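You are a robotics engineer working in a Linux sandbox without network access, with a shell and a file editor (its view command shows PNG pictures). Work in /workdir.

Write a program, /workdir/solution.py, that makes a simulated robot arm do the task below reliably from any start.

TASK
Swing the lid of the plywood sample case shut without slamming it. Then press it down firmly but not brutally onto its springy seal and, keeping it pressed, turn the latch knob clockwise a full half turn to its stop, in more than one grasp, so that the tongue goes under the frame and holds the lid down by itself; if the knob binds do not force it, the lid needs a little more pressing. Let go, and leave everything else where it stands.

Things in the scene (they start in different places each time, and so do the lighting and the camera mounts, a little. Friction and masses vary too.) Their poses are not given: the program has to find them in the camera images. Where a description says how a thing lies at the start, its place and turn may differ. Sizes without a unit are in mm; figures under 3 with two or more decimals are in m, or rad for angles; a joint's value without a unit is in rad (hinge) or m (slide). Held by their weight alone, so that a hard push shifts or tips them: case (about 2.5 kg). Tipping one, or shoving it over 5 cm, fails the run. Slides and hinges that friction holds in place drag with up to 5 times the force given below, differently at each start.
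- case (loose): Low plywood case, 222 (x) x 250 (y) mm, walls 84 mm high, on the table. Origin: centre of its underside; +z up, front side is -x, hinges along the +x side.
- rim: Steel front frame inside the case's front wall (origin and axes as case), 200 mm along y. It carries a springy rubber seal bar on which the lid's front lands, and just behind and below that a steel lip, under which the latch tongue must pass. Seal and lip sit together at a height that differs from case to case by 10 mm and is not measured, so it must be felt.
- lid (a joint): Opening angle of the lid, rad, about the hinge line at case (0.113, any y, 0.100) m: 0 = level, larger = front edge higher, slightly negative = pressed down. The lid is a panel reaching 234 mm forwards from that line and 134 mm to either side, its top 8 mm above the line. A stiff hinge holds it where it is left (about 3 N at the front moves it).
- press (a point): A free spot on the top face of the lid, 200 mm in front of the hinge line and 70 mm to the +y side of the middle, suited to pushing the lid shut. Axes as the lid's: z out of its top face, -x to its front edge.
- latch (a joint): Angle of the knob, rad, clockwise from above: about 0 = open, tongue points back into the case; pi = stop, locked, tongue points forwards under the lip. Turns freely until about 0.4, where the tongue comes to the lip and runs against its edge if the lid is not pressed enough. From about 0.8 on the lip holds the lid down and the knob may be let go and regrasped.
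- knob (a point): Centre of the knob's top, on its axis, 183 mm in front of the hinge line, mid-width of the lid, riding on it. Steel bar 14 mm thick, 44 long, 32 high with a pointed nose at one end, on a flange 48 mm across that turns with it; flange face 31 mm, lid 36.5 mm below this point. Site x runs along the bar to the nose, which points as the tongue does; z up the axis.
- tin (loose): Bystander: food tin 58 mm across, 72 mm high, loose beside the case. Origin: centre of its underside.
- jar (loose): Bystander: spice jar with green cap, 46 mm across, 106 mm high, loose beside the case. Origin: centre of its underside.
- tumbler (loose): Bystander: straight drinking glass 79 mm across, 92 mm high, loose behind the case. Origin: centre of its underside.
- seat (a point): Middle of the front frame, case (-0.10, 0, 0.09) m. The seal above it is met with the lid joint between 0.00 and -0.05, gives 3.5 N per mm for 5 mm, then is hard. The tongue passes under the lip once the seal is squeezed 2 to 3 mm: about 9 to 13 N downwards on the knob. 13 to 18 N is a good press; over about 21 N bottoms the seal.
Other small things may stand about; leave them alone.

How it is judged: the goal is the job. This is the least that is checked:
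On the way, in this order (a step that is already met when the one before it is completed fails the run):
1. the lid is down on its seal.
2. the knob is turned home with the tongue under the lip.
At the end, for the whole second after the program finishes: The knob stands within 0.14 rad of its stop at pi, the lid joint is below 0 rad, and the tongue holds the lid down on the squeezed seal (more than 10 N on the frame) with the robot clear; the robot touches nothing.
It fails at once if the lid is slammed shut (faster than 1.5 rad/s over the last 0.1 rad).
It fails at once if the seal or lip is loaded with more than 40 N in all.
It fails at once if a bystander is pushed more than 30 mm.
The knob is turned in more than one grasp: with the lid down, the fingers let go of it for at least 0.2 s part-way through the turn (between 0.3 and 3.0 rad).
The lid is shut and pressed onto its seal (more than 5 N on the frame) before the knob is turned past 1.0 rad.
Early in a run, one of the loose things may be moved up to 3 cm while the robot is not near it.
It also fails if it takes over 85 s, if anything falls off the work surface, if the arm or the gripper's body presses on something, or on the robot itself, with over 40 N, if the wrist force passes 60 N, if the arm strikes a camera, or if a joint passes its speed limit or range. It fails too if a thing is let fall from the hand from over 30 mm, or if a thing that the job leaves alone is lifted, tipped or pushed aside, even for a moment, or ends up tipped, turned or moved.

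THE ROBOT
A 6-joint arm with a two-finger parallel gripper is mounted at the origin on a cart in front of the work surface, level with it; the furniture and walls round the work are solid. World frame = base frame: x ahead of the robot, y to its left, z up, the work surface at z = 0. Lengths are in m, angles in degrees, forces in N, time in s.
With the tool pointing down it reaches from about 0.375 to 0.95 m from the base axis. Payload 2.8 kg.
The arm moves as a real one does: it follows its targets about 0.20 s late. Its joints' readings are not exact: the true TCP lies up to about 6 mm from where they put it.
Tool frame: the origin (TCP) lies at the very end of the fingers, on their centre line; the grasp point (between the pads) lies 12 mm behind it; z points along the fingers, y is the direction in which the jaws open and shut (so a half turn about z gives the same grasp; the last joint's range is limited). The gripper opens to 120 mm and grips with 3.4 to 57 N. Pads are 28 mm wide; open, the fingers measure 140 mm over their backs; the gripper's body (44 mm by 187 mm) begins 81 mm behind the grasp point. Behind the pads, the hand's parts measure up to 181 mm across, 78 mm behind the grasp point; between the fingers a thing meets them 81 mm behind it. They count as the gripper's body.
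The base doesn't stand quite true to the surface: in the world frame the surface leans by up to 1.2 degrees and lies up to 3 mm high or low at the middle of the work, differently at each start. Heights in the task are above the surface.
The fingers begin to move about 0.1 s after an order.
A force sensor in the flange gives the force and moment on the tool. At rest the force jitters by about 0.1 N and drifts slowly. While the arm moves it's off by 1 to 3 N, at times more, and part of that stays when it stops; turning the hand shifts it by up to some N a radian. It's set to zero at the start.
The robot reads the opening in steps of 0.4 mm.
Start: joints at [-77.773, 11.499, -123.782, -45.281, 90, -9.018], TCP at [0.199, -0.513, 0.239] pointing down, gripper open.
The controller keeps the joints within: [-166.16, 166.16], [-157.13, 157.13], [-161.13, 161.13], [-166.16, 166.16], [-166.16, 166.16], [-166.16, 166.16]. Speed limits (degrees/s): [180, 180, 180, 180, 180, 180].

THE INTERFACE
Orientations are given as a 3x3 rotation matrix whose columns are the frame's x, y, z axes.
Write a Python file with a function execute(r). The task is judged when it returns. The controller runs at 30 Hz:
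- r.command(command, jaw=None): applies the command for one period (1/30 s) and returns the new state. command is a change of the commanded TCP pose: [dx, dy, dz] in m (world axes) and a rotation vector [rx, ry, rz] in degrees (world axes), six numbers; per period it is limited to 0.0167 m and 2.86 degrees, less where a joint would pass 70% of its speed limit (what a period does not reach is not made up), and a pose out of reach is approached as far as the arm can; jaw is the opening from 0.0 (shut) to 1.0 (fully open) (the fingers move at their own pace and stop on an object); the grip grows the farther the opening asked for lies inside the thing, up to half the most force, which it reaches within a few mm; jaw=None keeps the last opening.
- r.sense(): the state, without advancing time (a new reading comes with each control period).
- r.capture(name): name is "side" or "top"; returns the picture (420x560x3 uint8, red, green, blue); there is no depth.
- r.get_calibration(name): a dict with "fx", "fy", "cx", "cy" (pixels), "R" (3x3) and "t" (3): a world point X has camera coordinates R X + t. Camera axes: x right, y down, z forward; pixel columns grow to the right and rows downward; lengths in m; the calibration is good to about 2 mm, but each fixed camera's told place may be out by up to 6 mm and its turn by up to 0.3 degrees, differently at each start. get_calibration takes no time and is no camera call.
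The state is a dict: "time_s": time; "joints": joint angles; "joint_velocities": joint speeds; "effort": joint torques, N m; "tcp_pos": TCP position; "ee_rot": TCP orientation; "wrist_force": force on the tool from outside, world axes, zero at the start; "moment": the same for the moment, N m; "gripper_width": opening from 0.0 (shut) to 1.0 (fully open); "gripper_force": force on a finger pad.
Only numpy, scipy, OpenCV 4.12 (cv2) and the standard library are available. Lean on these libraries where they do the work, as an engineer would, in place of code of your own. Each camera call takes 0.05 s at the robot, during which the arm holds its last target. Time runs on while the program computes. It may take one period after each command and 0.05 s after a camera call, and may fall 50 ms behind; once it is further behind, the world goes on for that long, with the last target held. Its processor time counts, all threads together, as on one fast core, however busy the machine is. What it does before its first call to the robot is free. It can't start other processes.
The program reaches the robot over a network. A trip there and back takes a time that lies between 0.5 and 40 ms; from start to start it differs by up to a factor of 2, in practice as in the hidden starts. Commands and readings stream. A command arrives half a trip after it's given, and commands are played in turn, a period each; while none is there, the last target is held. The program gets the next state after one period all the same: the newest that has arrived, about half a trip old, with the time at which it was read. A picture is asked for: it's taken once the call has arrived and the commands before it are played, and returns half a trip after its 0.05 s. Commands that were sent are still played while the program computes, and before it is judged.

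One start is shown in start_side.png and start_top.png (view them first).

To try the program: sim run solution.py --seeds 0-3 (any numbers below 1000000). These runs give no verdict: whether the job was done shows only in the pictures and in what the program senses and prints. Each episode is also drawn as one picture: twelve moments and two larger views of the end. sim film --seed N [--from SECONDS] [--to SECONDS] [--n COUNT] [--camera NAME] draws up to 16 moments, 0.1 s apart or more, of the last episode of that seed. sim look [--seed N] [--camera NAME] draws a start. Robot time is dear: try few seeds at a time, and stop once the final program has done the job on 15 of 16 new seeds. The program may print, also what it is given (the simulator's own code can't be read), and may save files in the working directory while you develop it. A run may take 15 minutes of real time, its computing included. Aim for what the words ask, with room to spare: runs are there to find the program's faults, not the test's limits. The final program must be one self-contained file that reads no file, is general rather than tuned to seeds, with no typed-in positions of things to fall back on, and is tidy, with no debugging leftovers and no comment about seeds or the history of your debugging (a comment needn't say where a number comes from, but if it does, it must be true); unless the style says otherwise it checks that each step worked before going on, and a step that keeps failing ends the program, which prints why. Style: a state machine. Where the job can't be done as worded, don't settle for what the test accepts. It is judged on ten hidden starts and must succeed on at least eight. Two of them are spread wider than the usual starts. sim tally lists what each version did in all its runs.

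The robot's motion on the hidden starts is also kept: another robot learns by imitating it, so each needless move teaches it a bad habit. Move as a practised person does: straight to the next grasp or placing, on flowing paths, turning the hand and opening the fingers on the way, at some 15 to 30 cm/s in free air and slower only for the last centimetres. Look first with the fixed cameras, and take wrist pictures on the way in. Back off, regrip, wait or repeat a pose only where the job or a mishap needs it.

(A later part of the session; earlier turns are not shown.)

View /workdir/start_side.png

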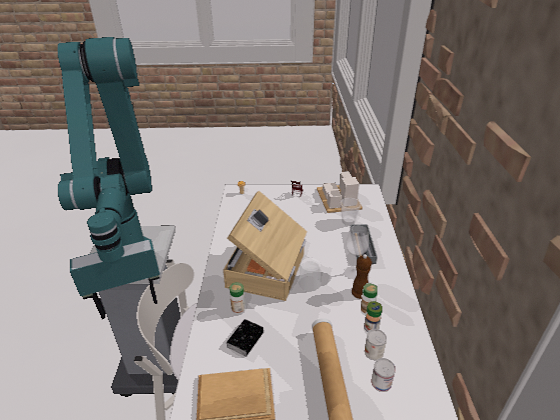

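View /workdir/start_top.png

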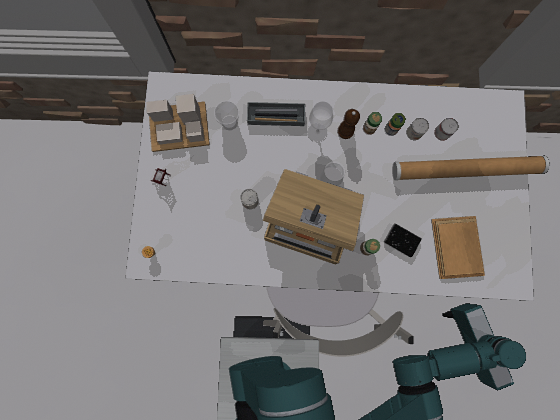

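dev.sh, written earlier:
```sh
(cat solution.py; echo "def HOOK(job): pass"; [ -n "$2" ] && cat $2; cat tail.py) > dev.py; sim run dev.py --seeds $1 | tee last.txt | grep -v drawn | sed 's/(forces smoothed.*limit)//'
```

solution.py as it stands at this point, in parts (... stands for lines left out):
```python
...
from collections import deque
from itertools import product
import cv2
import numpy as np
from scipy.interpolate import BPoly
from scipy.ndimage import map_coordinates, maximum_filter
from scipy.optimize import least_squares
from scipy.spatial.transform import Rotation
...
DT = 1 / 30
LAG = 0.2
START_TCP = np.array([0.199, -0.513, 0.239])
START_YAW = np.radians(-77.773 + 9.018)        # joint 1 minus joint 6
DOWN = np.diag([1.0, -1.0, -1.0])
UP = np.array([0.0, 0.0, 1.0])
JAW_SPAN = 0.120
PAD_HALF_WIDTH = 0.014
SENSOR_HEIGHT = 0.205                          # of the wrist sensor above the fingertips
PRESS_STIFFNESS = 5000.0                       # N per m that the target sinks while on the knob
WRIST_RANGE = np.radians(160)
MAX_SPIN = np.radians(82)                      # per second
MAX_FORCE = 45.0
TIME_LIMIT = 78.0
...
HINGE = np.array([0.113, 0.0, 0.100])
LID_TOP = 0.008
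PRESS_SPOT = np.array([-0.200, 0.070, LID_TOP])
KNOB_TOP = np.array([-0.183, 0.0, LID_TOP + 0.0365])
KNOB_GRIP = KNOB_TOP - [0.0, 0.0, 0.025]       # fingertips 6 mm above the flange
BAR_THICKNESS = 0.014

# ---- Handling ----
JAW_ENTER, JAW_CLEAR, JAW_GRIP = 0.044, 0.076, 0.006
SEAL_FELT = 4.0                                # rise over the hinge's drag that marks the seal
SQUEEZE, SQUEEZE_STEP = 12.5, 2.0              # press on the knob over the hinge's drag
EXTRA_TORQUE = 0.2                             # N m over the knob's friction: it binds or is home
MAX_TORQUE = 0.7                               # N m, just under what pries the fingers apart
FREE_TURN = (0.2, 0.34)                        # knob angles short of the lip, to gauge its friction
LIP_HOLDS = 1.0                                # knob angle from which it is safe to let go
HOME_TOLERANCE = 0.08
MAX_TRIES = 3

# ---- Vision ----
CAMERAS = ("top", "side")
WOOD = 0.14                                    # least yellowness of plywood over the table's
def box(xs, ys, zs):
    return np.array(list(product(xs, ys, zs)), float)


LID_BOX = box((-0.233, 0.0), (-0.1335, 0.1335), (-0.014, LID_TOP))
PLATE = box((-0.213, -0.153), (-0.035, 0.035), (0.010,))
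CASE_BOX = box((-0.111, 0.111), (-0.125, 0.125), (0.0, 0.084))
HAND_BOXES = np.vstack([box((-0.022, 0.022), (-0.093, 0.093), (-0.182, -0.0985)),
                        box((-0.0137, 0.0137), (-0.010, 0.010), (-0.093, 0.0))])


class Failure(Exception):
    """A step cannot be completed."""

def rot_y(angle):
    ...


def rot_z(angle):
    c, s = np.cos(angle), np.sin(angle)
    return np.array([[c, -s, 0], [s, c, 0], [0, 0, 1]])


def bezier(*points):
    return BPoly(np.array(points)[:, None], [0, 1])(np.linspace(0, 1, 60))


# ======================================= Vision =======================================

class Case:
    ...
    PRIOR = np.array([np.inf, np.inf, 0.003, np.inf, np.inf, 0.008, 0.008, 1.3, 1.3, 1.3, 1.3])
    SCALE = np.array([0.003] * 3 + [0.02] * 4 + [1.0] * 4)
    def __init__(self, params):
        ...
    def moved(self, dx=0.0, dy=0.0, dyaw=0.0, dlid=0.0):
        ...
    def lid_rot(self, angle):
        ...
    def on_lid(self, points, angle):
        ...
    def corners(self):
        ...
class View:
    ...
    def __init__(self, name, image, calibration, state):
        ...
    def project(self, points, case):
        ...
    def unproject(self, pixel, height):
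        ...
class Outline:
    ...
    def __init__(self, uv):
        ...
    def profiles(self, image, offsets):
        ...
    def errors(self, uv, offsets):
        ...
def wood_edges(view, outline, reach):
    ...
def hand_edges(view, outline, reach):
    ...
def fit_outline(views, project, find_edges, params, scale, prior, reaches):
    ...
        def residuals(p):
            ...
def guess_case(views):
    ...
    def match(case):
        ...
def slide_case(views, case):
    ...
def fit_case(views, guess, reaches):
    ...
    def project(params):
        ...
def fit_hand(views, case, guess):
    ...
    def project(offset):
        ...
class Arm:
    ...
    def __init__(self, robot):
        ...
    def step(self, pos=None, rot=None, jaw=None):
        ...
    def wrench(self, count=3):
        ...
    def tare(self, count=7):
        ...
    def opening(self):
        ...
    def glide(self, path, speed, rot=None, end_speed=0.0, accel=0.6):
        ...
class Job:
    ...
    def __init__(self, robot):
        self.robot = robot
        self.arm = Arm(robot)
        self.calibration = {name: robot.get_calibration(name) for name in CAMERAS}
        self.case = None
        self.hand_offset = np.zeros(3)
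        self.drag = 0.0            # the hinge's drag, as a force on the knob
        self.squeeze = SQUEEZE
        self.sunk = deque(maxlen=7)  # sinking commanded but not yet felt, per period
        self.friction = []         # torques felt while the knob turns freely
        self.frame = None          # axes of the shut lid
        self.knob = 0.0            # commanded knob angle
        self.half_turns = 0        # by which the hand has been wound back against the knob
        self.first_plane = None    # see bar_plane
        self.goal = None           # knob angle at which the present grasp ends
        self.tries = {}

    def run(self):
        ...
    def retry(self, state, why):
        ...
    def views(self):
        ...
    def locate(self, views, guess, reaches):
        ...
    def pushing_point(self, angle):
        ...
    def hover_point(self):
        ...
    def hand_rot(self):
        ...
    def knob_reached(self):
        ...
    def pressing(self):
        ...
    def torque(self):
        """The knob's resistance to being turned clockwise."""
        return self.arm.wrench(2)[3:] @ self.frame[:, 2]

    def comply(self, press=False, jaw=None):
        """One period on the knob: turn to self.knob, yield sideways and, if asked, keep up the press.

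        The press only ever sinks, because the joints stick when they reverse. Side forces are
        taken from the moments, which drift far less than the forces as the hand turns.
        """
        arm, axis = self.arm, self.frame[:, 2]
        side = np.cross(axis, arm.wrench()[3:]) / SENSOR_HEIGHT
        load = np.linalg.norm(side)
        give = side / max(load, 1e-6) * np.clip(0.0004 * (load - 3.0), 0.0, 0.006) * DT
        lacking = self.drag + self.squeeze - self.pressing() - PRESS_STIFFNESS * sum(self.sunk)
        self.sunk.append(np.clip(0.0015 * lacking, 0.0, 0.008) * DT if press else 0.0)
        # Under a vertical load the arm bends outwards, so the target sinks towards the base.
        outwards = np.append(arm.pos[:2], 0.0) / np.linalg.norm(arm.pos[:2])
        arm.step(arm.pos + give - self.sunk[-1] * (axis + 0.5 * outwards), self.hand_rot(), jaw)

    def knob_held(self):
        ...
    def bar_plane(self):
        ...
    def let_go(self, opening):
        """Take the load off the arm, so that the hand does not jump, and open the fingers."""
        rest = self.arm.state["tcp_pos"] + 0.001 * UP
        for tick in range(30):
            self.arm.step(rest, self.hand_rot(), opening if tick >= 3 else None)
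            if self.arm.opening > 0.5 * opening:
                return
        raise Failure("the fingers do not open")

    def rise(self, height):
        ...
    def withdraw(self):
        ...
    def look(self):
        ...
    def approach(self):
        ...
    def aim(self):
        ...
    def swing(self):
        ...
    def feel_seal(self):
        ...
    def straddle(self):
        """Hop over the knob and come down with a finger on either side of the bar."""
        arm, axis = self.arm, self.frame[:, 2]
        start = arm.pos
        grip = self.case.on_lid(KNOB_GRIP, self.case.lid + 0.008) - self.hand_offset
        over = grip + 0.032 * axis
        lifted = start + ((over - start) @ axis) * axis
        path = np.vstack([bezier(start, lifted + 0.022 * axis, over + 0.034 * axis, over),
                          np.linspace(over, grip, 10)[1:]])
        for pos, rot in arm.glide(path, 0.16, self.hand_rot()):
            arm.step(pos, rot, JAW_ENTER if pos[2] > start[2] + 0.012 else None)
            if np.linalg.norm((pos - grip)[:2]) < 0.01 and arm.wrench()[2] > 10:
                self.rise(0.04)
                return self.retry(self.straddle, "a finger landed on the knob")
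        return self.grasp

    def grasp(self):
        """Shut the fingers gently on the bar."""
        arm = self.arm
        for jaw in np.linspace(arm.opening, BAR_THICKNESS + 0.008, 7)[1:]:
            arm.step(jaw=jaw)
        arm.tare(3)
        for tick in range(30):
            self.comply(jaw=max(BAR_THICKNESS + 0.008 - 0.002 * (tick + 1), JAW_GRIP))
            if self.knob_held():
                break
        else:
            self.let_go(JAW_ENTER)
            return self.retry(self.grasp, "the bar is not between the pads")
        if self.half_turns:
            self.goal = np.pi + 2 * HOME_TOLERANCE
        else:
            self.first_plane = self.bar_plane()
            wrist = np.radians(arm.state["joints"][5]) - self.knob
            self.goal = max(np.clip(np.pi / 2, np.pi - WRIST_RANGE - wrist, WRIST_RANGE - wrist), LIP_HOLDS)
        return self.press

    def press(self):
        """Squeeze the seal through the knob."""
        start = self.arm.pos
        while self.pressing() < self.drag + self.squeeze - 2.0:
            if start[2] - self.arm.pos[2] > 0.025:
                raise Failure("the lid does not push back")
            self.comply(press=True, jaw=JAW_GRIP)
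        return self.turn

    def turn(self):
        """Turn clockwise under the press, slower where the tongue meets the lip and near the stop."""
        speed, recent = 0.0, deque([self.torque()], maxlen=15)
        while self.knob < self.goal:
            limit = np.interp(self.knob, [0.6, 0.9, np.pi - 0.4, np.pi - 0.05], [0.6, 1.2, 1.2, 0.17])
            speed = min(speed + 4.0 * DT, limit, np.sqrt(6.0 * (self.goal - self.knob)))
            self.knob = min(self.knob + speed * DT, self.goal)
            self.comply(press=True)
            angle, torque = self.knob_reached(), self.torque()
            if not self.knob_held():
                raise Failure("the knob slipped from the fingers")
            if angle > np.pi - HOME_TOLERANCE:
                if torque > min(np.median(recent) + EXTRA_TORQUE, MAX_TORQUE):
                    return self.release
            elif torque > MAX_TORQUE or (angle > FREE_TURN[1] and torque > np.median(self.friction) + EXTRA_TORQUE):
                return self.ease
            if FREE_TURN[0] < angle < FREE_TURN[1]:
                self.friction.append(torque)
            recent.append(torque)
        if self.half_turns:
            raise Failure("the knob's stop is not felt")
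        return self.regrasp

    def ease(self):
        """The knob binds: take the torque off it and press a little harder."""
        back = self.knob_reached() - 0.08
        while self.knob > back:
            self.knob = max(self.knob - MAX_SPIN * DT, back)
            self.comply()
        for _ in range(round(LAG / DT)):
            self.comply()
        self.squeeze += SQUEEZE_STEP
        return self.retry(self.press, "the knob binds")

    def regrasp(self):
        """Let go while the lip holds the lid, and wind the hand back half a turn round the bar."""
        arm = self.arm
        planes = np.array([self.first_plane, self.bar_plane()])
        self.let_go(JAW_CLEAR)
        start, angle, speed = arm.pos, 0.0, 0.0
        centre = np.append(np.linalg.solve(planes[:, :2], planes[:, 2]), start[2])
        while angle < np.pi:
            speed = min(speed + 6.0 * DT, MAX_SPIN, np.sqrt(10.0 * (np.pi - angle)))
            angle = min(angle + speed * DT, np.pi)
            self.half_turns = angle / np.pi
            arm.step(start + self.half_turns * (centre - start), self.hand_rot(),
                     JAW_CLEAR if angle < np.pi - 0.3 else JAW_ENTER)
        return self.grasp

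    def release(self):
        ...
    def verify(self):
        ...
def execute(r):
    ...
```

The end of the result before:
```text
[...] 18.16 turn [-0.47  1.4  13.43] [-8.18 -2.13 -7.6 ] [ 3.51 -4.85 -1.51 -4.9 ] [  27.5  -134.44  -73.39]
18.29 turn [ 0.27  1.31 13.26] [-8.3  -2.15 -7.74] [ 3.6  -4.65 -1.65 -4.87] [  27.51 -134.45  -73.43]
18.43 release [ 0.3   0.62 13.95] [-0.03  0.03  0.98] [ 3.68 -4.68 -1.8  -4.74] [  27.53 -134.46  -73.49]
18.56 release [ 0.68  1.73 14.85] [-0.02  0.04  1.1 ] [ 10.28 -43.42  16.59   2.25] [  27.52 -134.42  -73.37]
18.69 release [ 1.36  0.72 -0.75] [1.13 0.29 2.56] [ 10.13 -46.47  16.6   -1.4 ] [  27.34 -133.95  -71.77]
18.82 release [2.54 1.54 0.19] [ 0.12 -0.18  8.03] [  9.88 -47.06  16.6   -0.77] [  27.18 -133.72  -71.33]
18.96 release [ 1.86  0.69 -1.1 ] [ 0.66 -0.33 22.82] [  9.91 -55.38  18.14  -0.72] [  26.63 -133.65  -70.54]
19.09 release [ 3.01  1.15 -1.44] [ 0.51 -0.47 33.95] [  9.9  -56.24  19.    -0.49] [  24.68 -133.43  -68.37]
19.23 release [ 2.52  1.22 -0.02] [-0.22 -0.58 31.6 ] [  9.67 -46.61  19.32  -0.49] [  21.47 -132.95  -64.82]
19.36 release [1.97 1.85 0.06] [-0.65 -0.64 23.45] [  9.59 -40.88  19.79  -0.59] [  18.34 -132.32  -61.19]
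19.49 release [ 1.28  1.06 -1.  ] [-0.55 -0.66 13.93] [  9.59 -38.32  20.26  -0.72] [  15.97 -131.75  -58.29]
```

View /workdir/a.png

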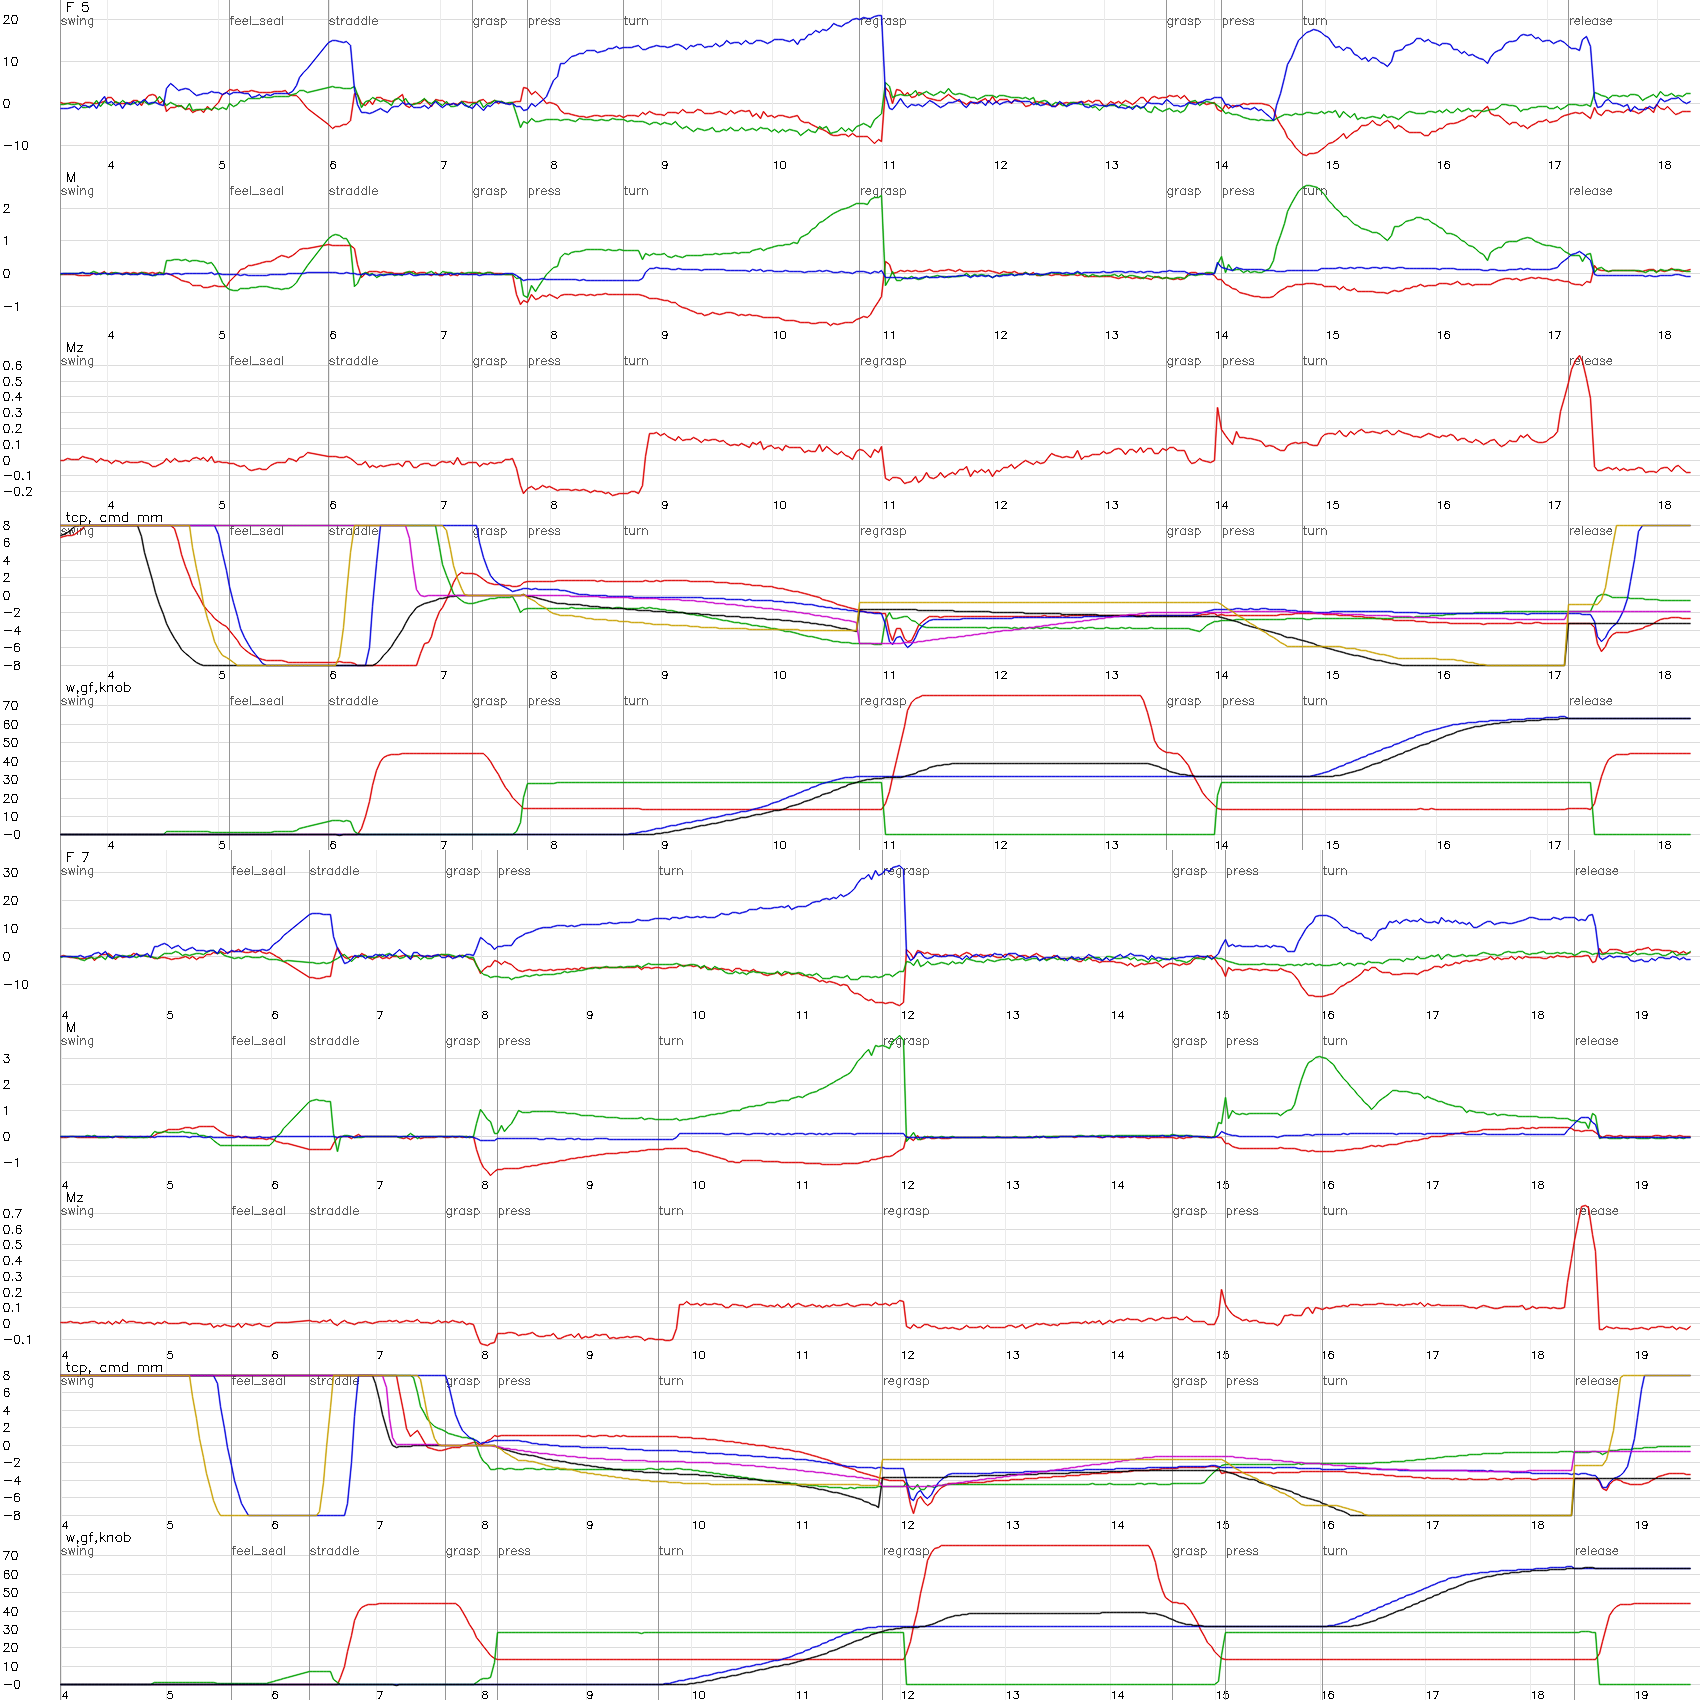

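```bash
cd /workdir; python - <<'E'
s=open('solution.py').read()
def R(a,b):
    global s
    assert s.count(a)==1,a
    s=s.replace(a,b)
R("(-0.182, -0.0985)","(-0.185, -0.1015)");R("(-0.093, 0.0))","(-0.096, -0.003))")
R("FREE_TURN = (0.2, 0.34)                        # knob angles short of the lip, to gauge its friction\n","")
R("        self.friction = []         # torques felt while the knob turns freely\n","")
R("SEAL_FELT =","AIM_SHORT = 0.0025                             # the hand tends to land this far beyond the knob's axis\nSEAL_FELT =")
R("5000.0","4000.0")
R('''        The press only ever sinks, because the joints stick when they reverse. Side forces are
        taken from the moments, which drift far less than the forces as the hand turns.
''','''        The press is eased only when clearly too hard, because the joints stick when they reverse.
        Side forces are taken from the moments, which drift far less than the forces as the hand turns.
''')
R('''        self.sunk.append(np.clip(0.0015 * lacking, 0.0, 0.008) * DT if press else 0.0)
''','''        sink = np.interp(lacking, [-8.0, -2.0, 0.0, 2.5], [-0.012, 0.0, 0.0, 0.006]) * DT if press else 0.0
        self.sunk.append(sink)
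''')
R('''        outwards = np.append(arm.pos[:2], 0.0) / np.linalg.norm(arm.pos[:2])
        arm.step(arm.pos + give - self.sunk[-1] * (axis + 0.5 * outwards), self.hand_rot(), jaw)
''','''        bend = 0.5 * max(sink, 0.0) * outwards(arm.pos)
        arm.step(arm.pos + give - sink * axis - bend, self.hand_rot(), jaw)
''')
R("def bezier(",'''def outwards(point):
    """The level direction from the robot's base to a point."""
    return np.append(point[:2], 0.0) / np.linalg.norm(point[:2])


def bezier(''')
R("        over = grip +","        grip -= AIM_SHORT * outwards(grip)\n        over = grip +")
R("                self.rise(0.04)\n","                self.rise(0.04)\n                self.locate(self.views(), self.case, (6, 3, 2))\n")
R("self.squeeze - 2.0","self.squeeze - 3.0")
R('["tcp_pos"] + 0.001 * UP','["tcp_pos"] + 0.004 * UP');R("tick >= 3","tick >= 2")
a=s.index("        speed, recent = 0.0");b=s.index("        if self.half_turns:\n            raise")
s=s[:a]+'''        start, speed, friction = self.knob, 0.0, deque(maxlen=15)
        while self.knob < self.goal:
            limit = np.interp(self.knob, [0.6, 0.9, np.pi - 0.4, np.pi - 0.05], [0.6, 1.2, 1.2, 0.17])
            speed = min(speed + 4.0 * DT, limit, np.sqrt(6.0 * (self.goal - self.knob)))
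            self.knob = min(self.knob + speed * DT, self.goal)
            self.comply(press=True)
            angle, torque = self.knob_reached(), self.torque()
            if not self.knob_held():
                raise Failure("the knob slipped from the fingers")
            if torque > MAX_TORQUE or (len(friction) > 2 and torque > np.median(friction) + EXTRA_TORQUE):
                return self.release if angle > np.pi - HOME_TOLERANCE else self.ease
            if angle > start + 0.1:
                friction.append(abs(torque))
'''+s[b:]
R("self.knob_reached() - 0.08","self.knob_reached() - 0.2")
R('''        self.let_go(JAW_CLEAR)
        start, angle, speed = arm.pos, 0.0, 0.0
        centre = np.append(np.linalg.solve(planes[:, :2], planes[:, 2]), start[2])
''','''        centre = np.append(np.linalg.solve(planes[:, :2], planes[:, 2]), arm.state["tcp_pos"][2])
        self.let_go(JAW_CLEAR)
        start, angle, speed = arm.pos, 0.0, 0.0
''')
R("start + self.half_turns * (centre - start)","start + self.half_turns ** 2 * (centre - start)")
open('solution.py','w').write(s)
E
bash dev.sh 7,11,13,14,15 2>&1 | head -40; python rep.py 7 11
```

View /workdir/a.png

```text
seed 7: ran (19.77 s, 0.15 s of it while the program computed)
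  peaks : {'wrist_N': 21.41, 'joint_speed': 0.46}
  printed:
    Locked: knob stopped at 3.15 rad, lid at -0.010 rad.
    logs/r_580278.pkl
seed 11: ran (19.31 s, 0.21 s of it while the program computed)
  peaks : {'wrist_N': 21.84, 'joint_speed': 0.46}
  printed:
    Locked: knob stopped at 3.15 rad, lid at -0.032 rad.
    logs/r_601869.pkl
seed 13: ran (19.29 s, 0.14 s of it while the program computed)
  peaks : {'wrist_N': 24.07, 'joint_speed': 0.46}
  printed:
    Locked: knob stopped at 3.14 rad, lid at -0.038 rad.
    logs/r_578583.pkl
seed 14: ran (20.12 s, 0.16 s of it while the program computed)
  peaks : {'wrist_N': 22.6, 'joint_speed': 0.46}
  printed:
    Locked: knob stopped at 3.15 rad, lid at -0.073 rad.
    logs/r_604316.pkl
seed 15: ran (20.52 s, 0.33 s of it while the program computed)
  peaks : {'wrist_N': 22.64, 'joint_speed': 0.46}
  printed:
    Locked: knob stopped at 3.14 rad, lid at -0.062 rad.
    logs/r_589789.pkl
5 run
7 pose [0.58, 0.08, -0.36, 0.45] moved [-0.  0.] off [-0.1  2.6  0.2] -> [1.1 2.6 1.1] lid -0.007 drag 2.7 sealF 14.8 
    turnFz 2.5..19.1 lat 15.2 Mz first 0.15 peak 0.79 kmax 3.174 j6 -66..112 j3 -137 shift [0.1 0.6] yaw 0.0 lid -0.010 T 18.2 centre-aim [-0.4 -0.6] lat1 6 lat2 8
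11 pose [0.54, -0.05, -0.27, 0.39] moved [-0.1  0.2] off [-3.7 -0.1  4.6] -> [-2.2  0.8  4.1] lid -0.030 drag 4.2 sealF 15.8 
    turnFz 5.9..17.7 lat 14.3 Mz first 0.14 peak 0.76 kmax 3.173 j6 -89..90 j3 -143 shift [ 0.2 -0.5] yaw 0.0 lid -0.032 T 17.9 centre-aim [0.8 0.4] lat1 4 lat2 9
13 pose [0.54, 0.11, 0.36, 0.38] moved [ 0. -0.] off [2.1 2.7 4.7] -> [4.1 4.1 2.3] lid -0.034 drag 4.2 sealF 16.9 
    turnFz 2.9..18.3 lat 15.4 Mz first 0.25 peak 0.68 kmax 3.166 j6 -111..68 j3 -142 shift [0.3 0.4] yaw -0.0 lid -0.037 T 17.8 centre-aim [ 0.9 -0.3] lat1 4 lat2 8
14 pose [0.58, 0.04, 0.41, 0.59] moved [ 0.  -0.1] off [-1.4  6.5  1.7] -> [0.8 6.6 0.1] lid -0.066 drag 3.6 sealF 15.4 
    turnFz 9.2..18.1 lat 14.4 Mz first 0.22 peak 0.74 kmax 3.171 j6 -123..56 j3 -138 shift [ 0.8 -0.5] yaw 0.1 lid -0.074 T 18.6 centre-aim [0.9 1.1] lat1 4 lat2 8
15 pose [0.54, 0.15, -0.13, 0.56] moved [-0.   0.2] off [0.3 3.4 2.7] -> [1.2 4.2 1.9] lid -0.047 drag 3.4 sealF 14.2 
    turnFz 3.6..18.1 lat 13.9 Mz first 0.11 peak 0.65 kmax 3.167 j6 -73..105 j3 -140 shift [-0.5  0.3] yaw 0.0 lid -0.063 T 19.0 centre-aim [ 0.8 -0.7] lat1 4 lat2 8
```

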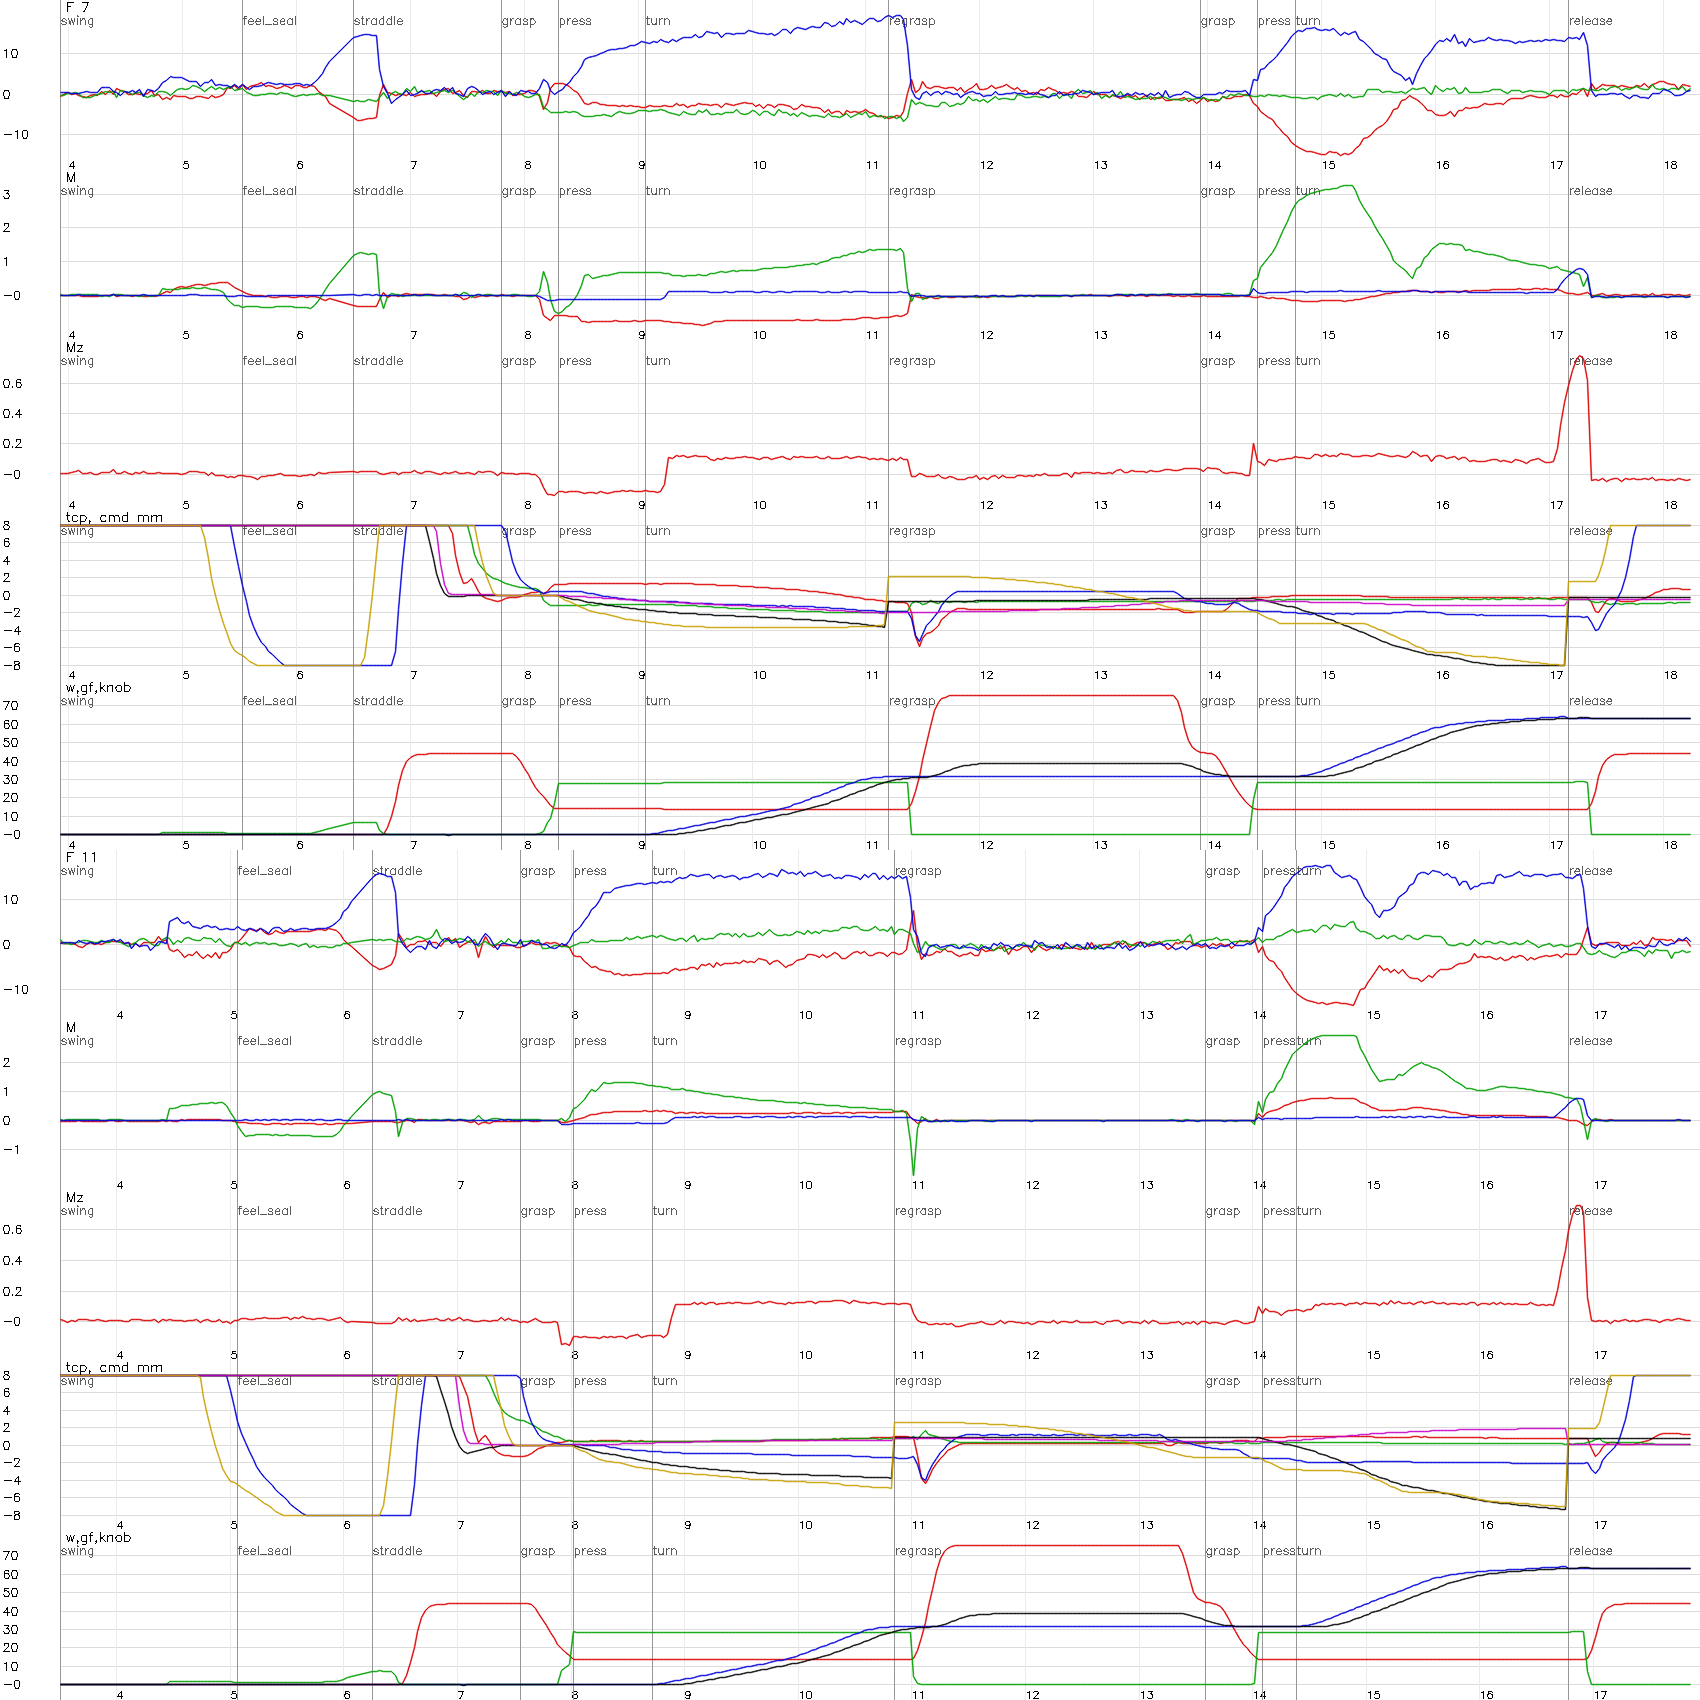

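```bash
cd /workdir; python - <<'E'
s=open('solution.py').read()
def R(a,b):
    global s
    assert s.count(a)==1,a
    s=s.replace(a,b)
R('''        start, angle, speed = arm.pos, 0.0, 0.0
''','''        # Settling in from above and outside leaves the joints moving the way the press will move them.
        via = arm.pos + 0.012 * outwards(centre) + 0.004 * UP
        path, angle, speed = bezier(arm.pos, via, centre), 0.0, 0.0
''')
R("start + self.half_turns ** 2 * (centre - start)","path[round(self.half_turns * (len(path) - 1))]")
R("0.044, 0.076","0.044, 0.080")
open('solution.py','w').write(s)
E
bash dev.sh 7,13,15 >/dev/null; python rep.py 7; cp a.png b.png
cat > weak.py <<'E'
def HOOK(job):
    global SEAL_FELT
    job.squeeze=4.0
E
bash dev.sh 16-17 weak.py;  python rep.py 16 17
```

View /workdir/b.png

View /workdir/a.png

```text
7 pose [0.58, 0.08, -0.36, 0.45] moved [-0.  0.] off [-0.1  2.6  0.2] -> [1.1 2.6 1.1] lid -0.007 drag 2.7 sealF 14.8 
    turnFz 9.4..19.1 lat 11.0 Mz first 0.16 peak 0.77 kmax 3.175 j6 -66..112 j3 -137 shift [0.2 0.6] yaw 0.1 lid -0.010 T 18.1 centre-aim [-0.4 -0.6] lat1 6 lat2 5
13 pose [0.54, 0.11, 0.36, 0.38] moved [ 0. -0.] off [2.1 2.7 4.7] -> [4.1 4.1 2.2] lid -0.035 drag 4.0 sealF 17.3 
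    turnFz 11.7..17.2 lat 10.2 Mz first 0.26 peak 0.73 kmax 3.166 j6 -111..68 j3 -142 shift [0.2 0.4] yaw -0.1 lid -0.037 T 17.8 centre-aim [ 0.9 -0.3] lat1 4 lat2 6
15 pose [0.54, 0.15, -0.13, 0.56] moved [-0.   0.2] off [0.3 3.4 2.7] -> [1.2 4.3 1.7] lid -0.048 drag 3.6 sealF 15.0 
    turnFz 11.3..16.4 lat 9.9 Mz first 0.13 peak 0.65 kmax 3.167 j6 -73..105 j3 -140 shift [-0.6  0.3] yaw -0.0 lid -0.063 T 18.9 centre-aim [ 0.8 -0.7] lat1 4 lat2 5
seed 16: ran (19.17 s, 0.17 s of it while the program computed)
  peaks : {'wrist_N': 17.25, 'joint_speed': 0.46}
  printed:
    Locked: knob stopped at 3.16 rad, lid at -0.070 rad.
    logs/r_582205.pkl
seed 17: ran (18.18 s, 0.09 s of it while the program computed)
  peaks : {'wrist_N': 16.46, 'joint_speed': 0.46}
  printed:
    Locked: knob stopped at 3.14 rad, lid at -0.042 rad.
    logs/r_572271.pkl
2 run
16 pose [0.56, -0.11, -0.33, 0.59] moved [ 0.1 -0.1] off [-0.  -2.2  0.1] -> [ 1.7 -2.2 -1.3] lid -0.067 drag 2.7 sealF 16.0 
    turnFz -0.7..10.5 lat 9.0 Mz first 0.40 peak 0.73 kmax 3.181 j6 -91..88 j3 -140 shift [ 0.5 -1. ] yaw 0.0 lid -0.070 T 17.7 centre-aim [0.6 1.5] lat1 3 lat2 5
17 pose [0.51, -0.1, -0.06, 0.42] moved [-0.1 -0.1] off [-3.5  1.2  1. ] -> [-2.2  1.9  0.2] lid -0.037 drag 3.9 sealF 16.3 
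    turnFz -1.9..12.0 lat 8.3 Mz first 0.31 peak 0.77 kmax 3.166 j6 -110..69 j3 -147 shift [-0.6  0.9] yaw -0.4 lid -0.048 T 16.7 centre-aim [ 0.9 -0.1] lat1 3 lat2 5
```

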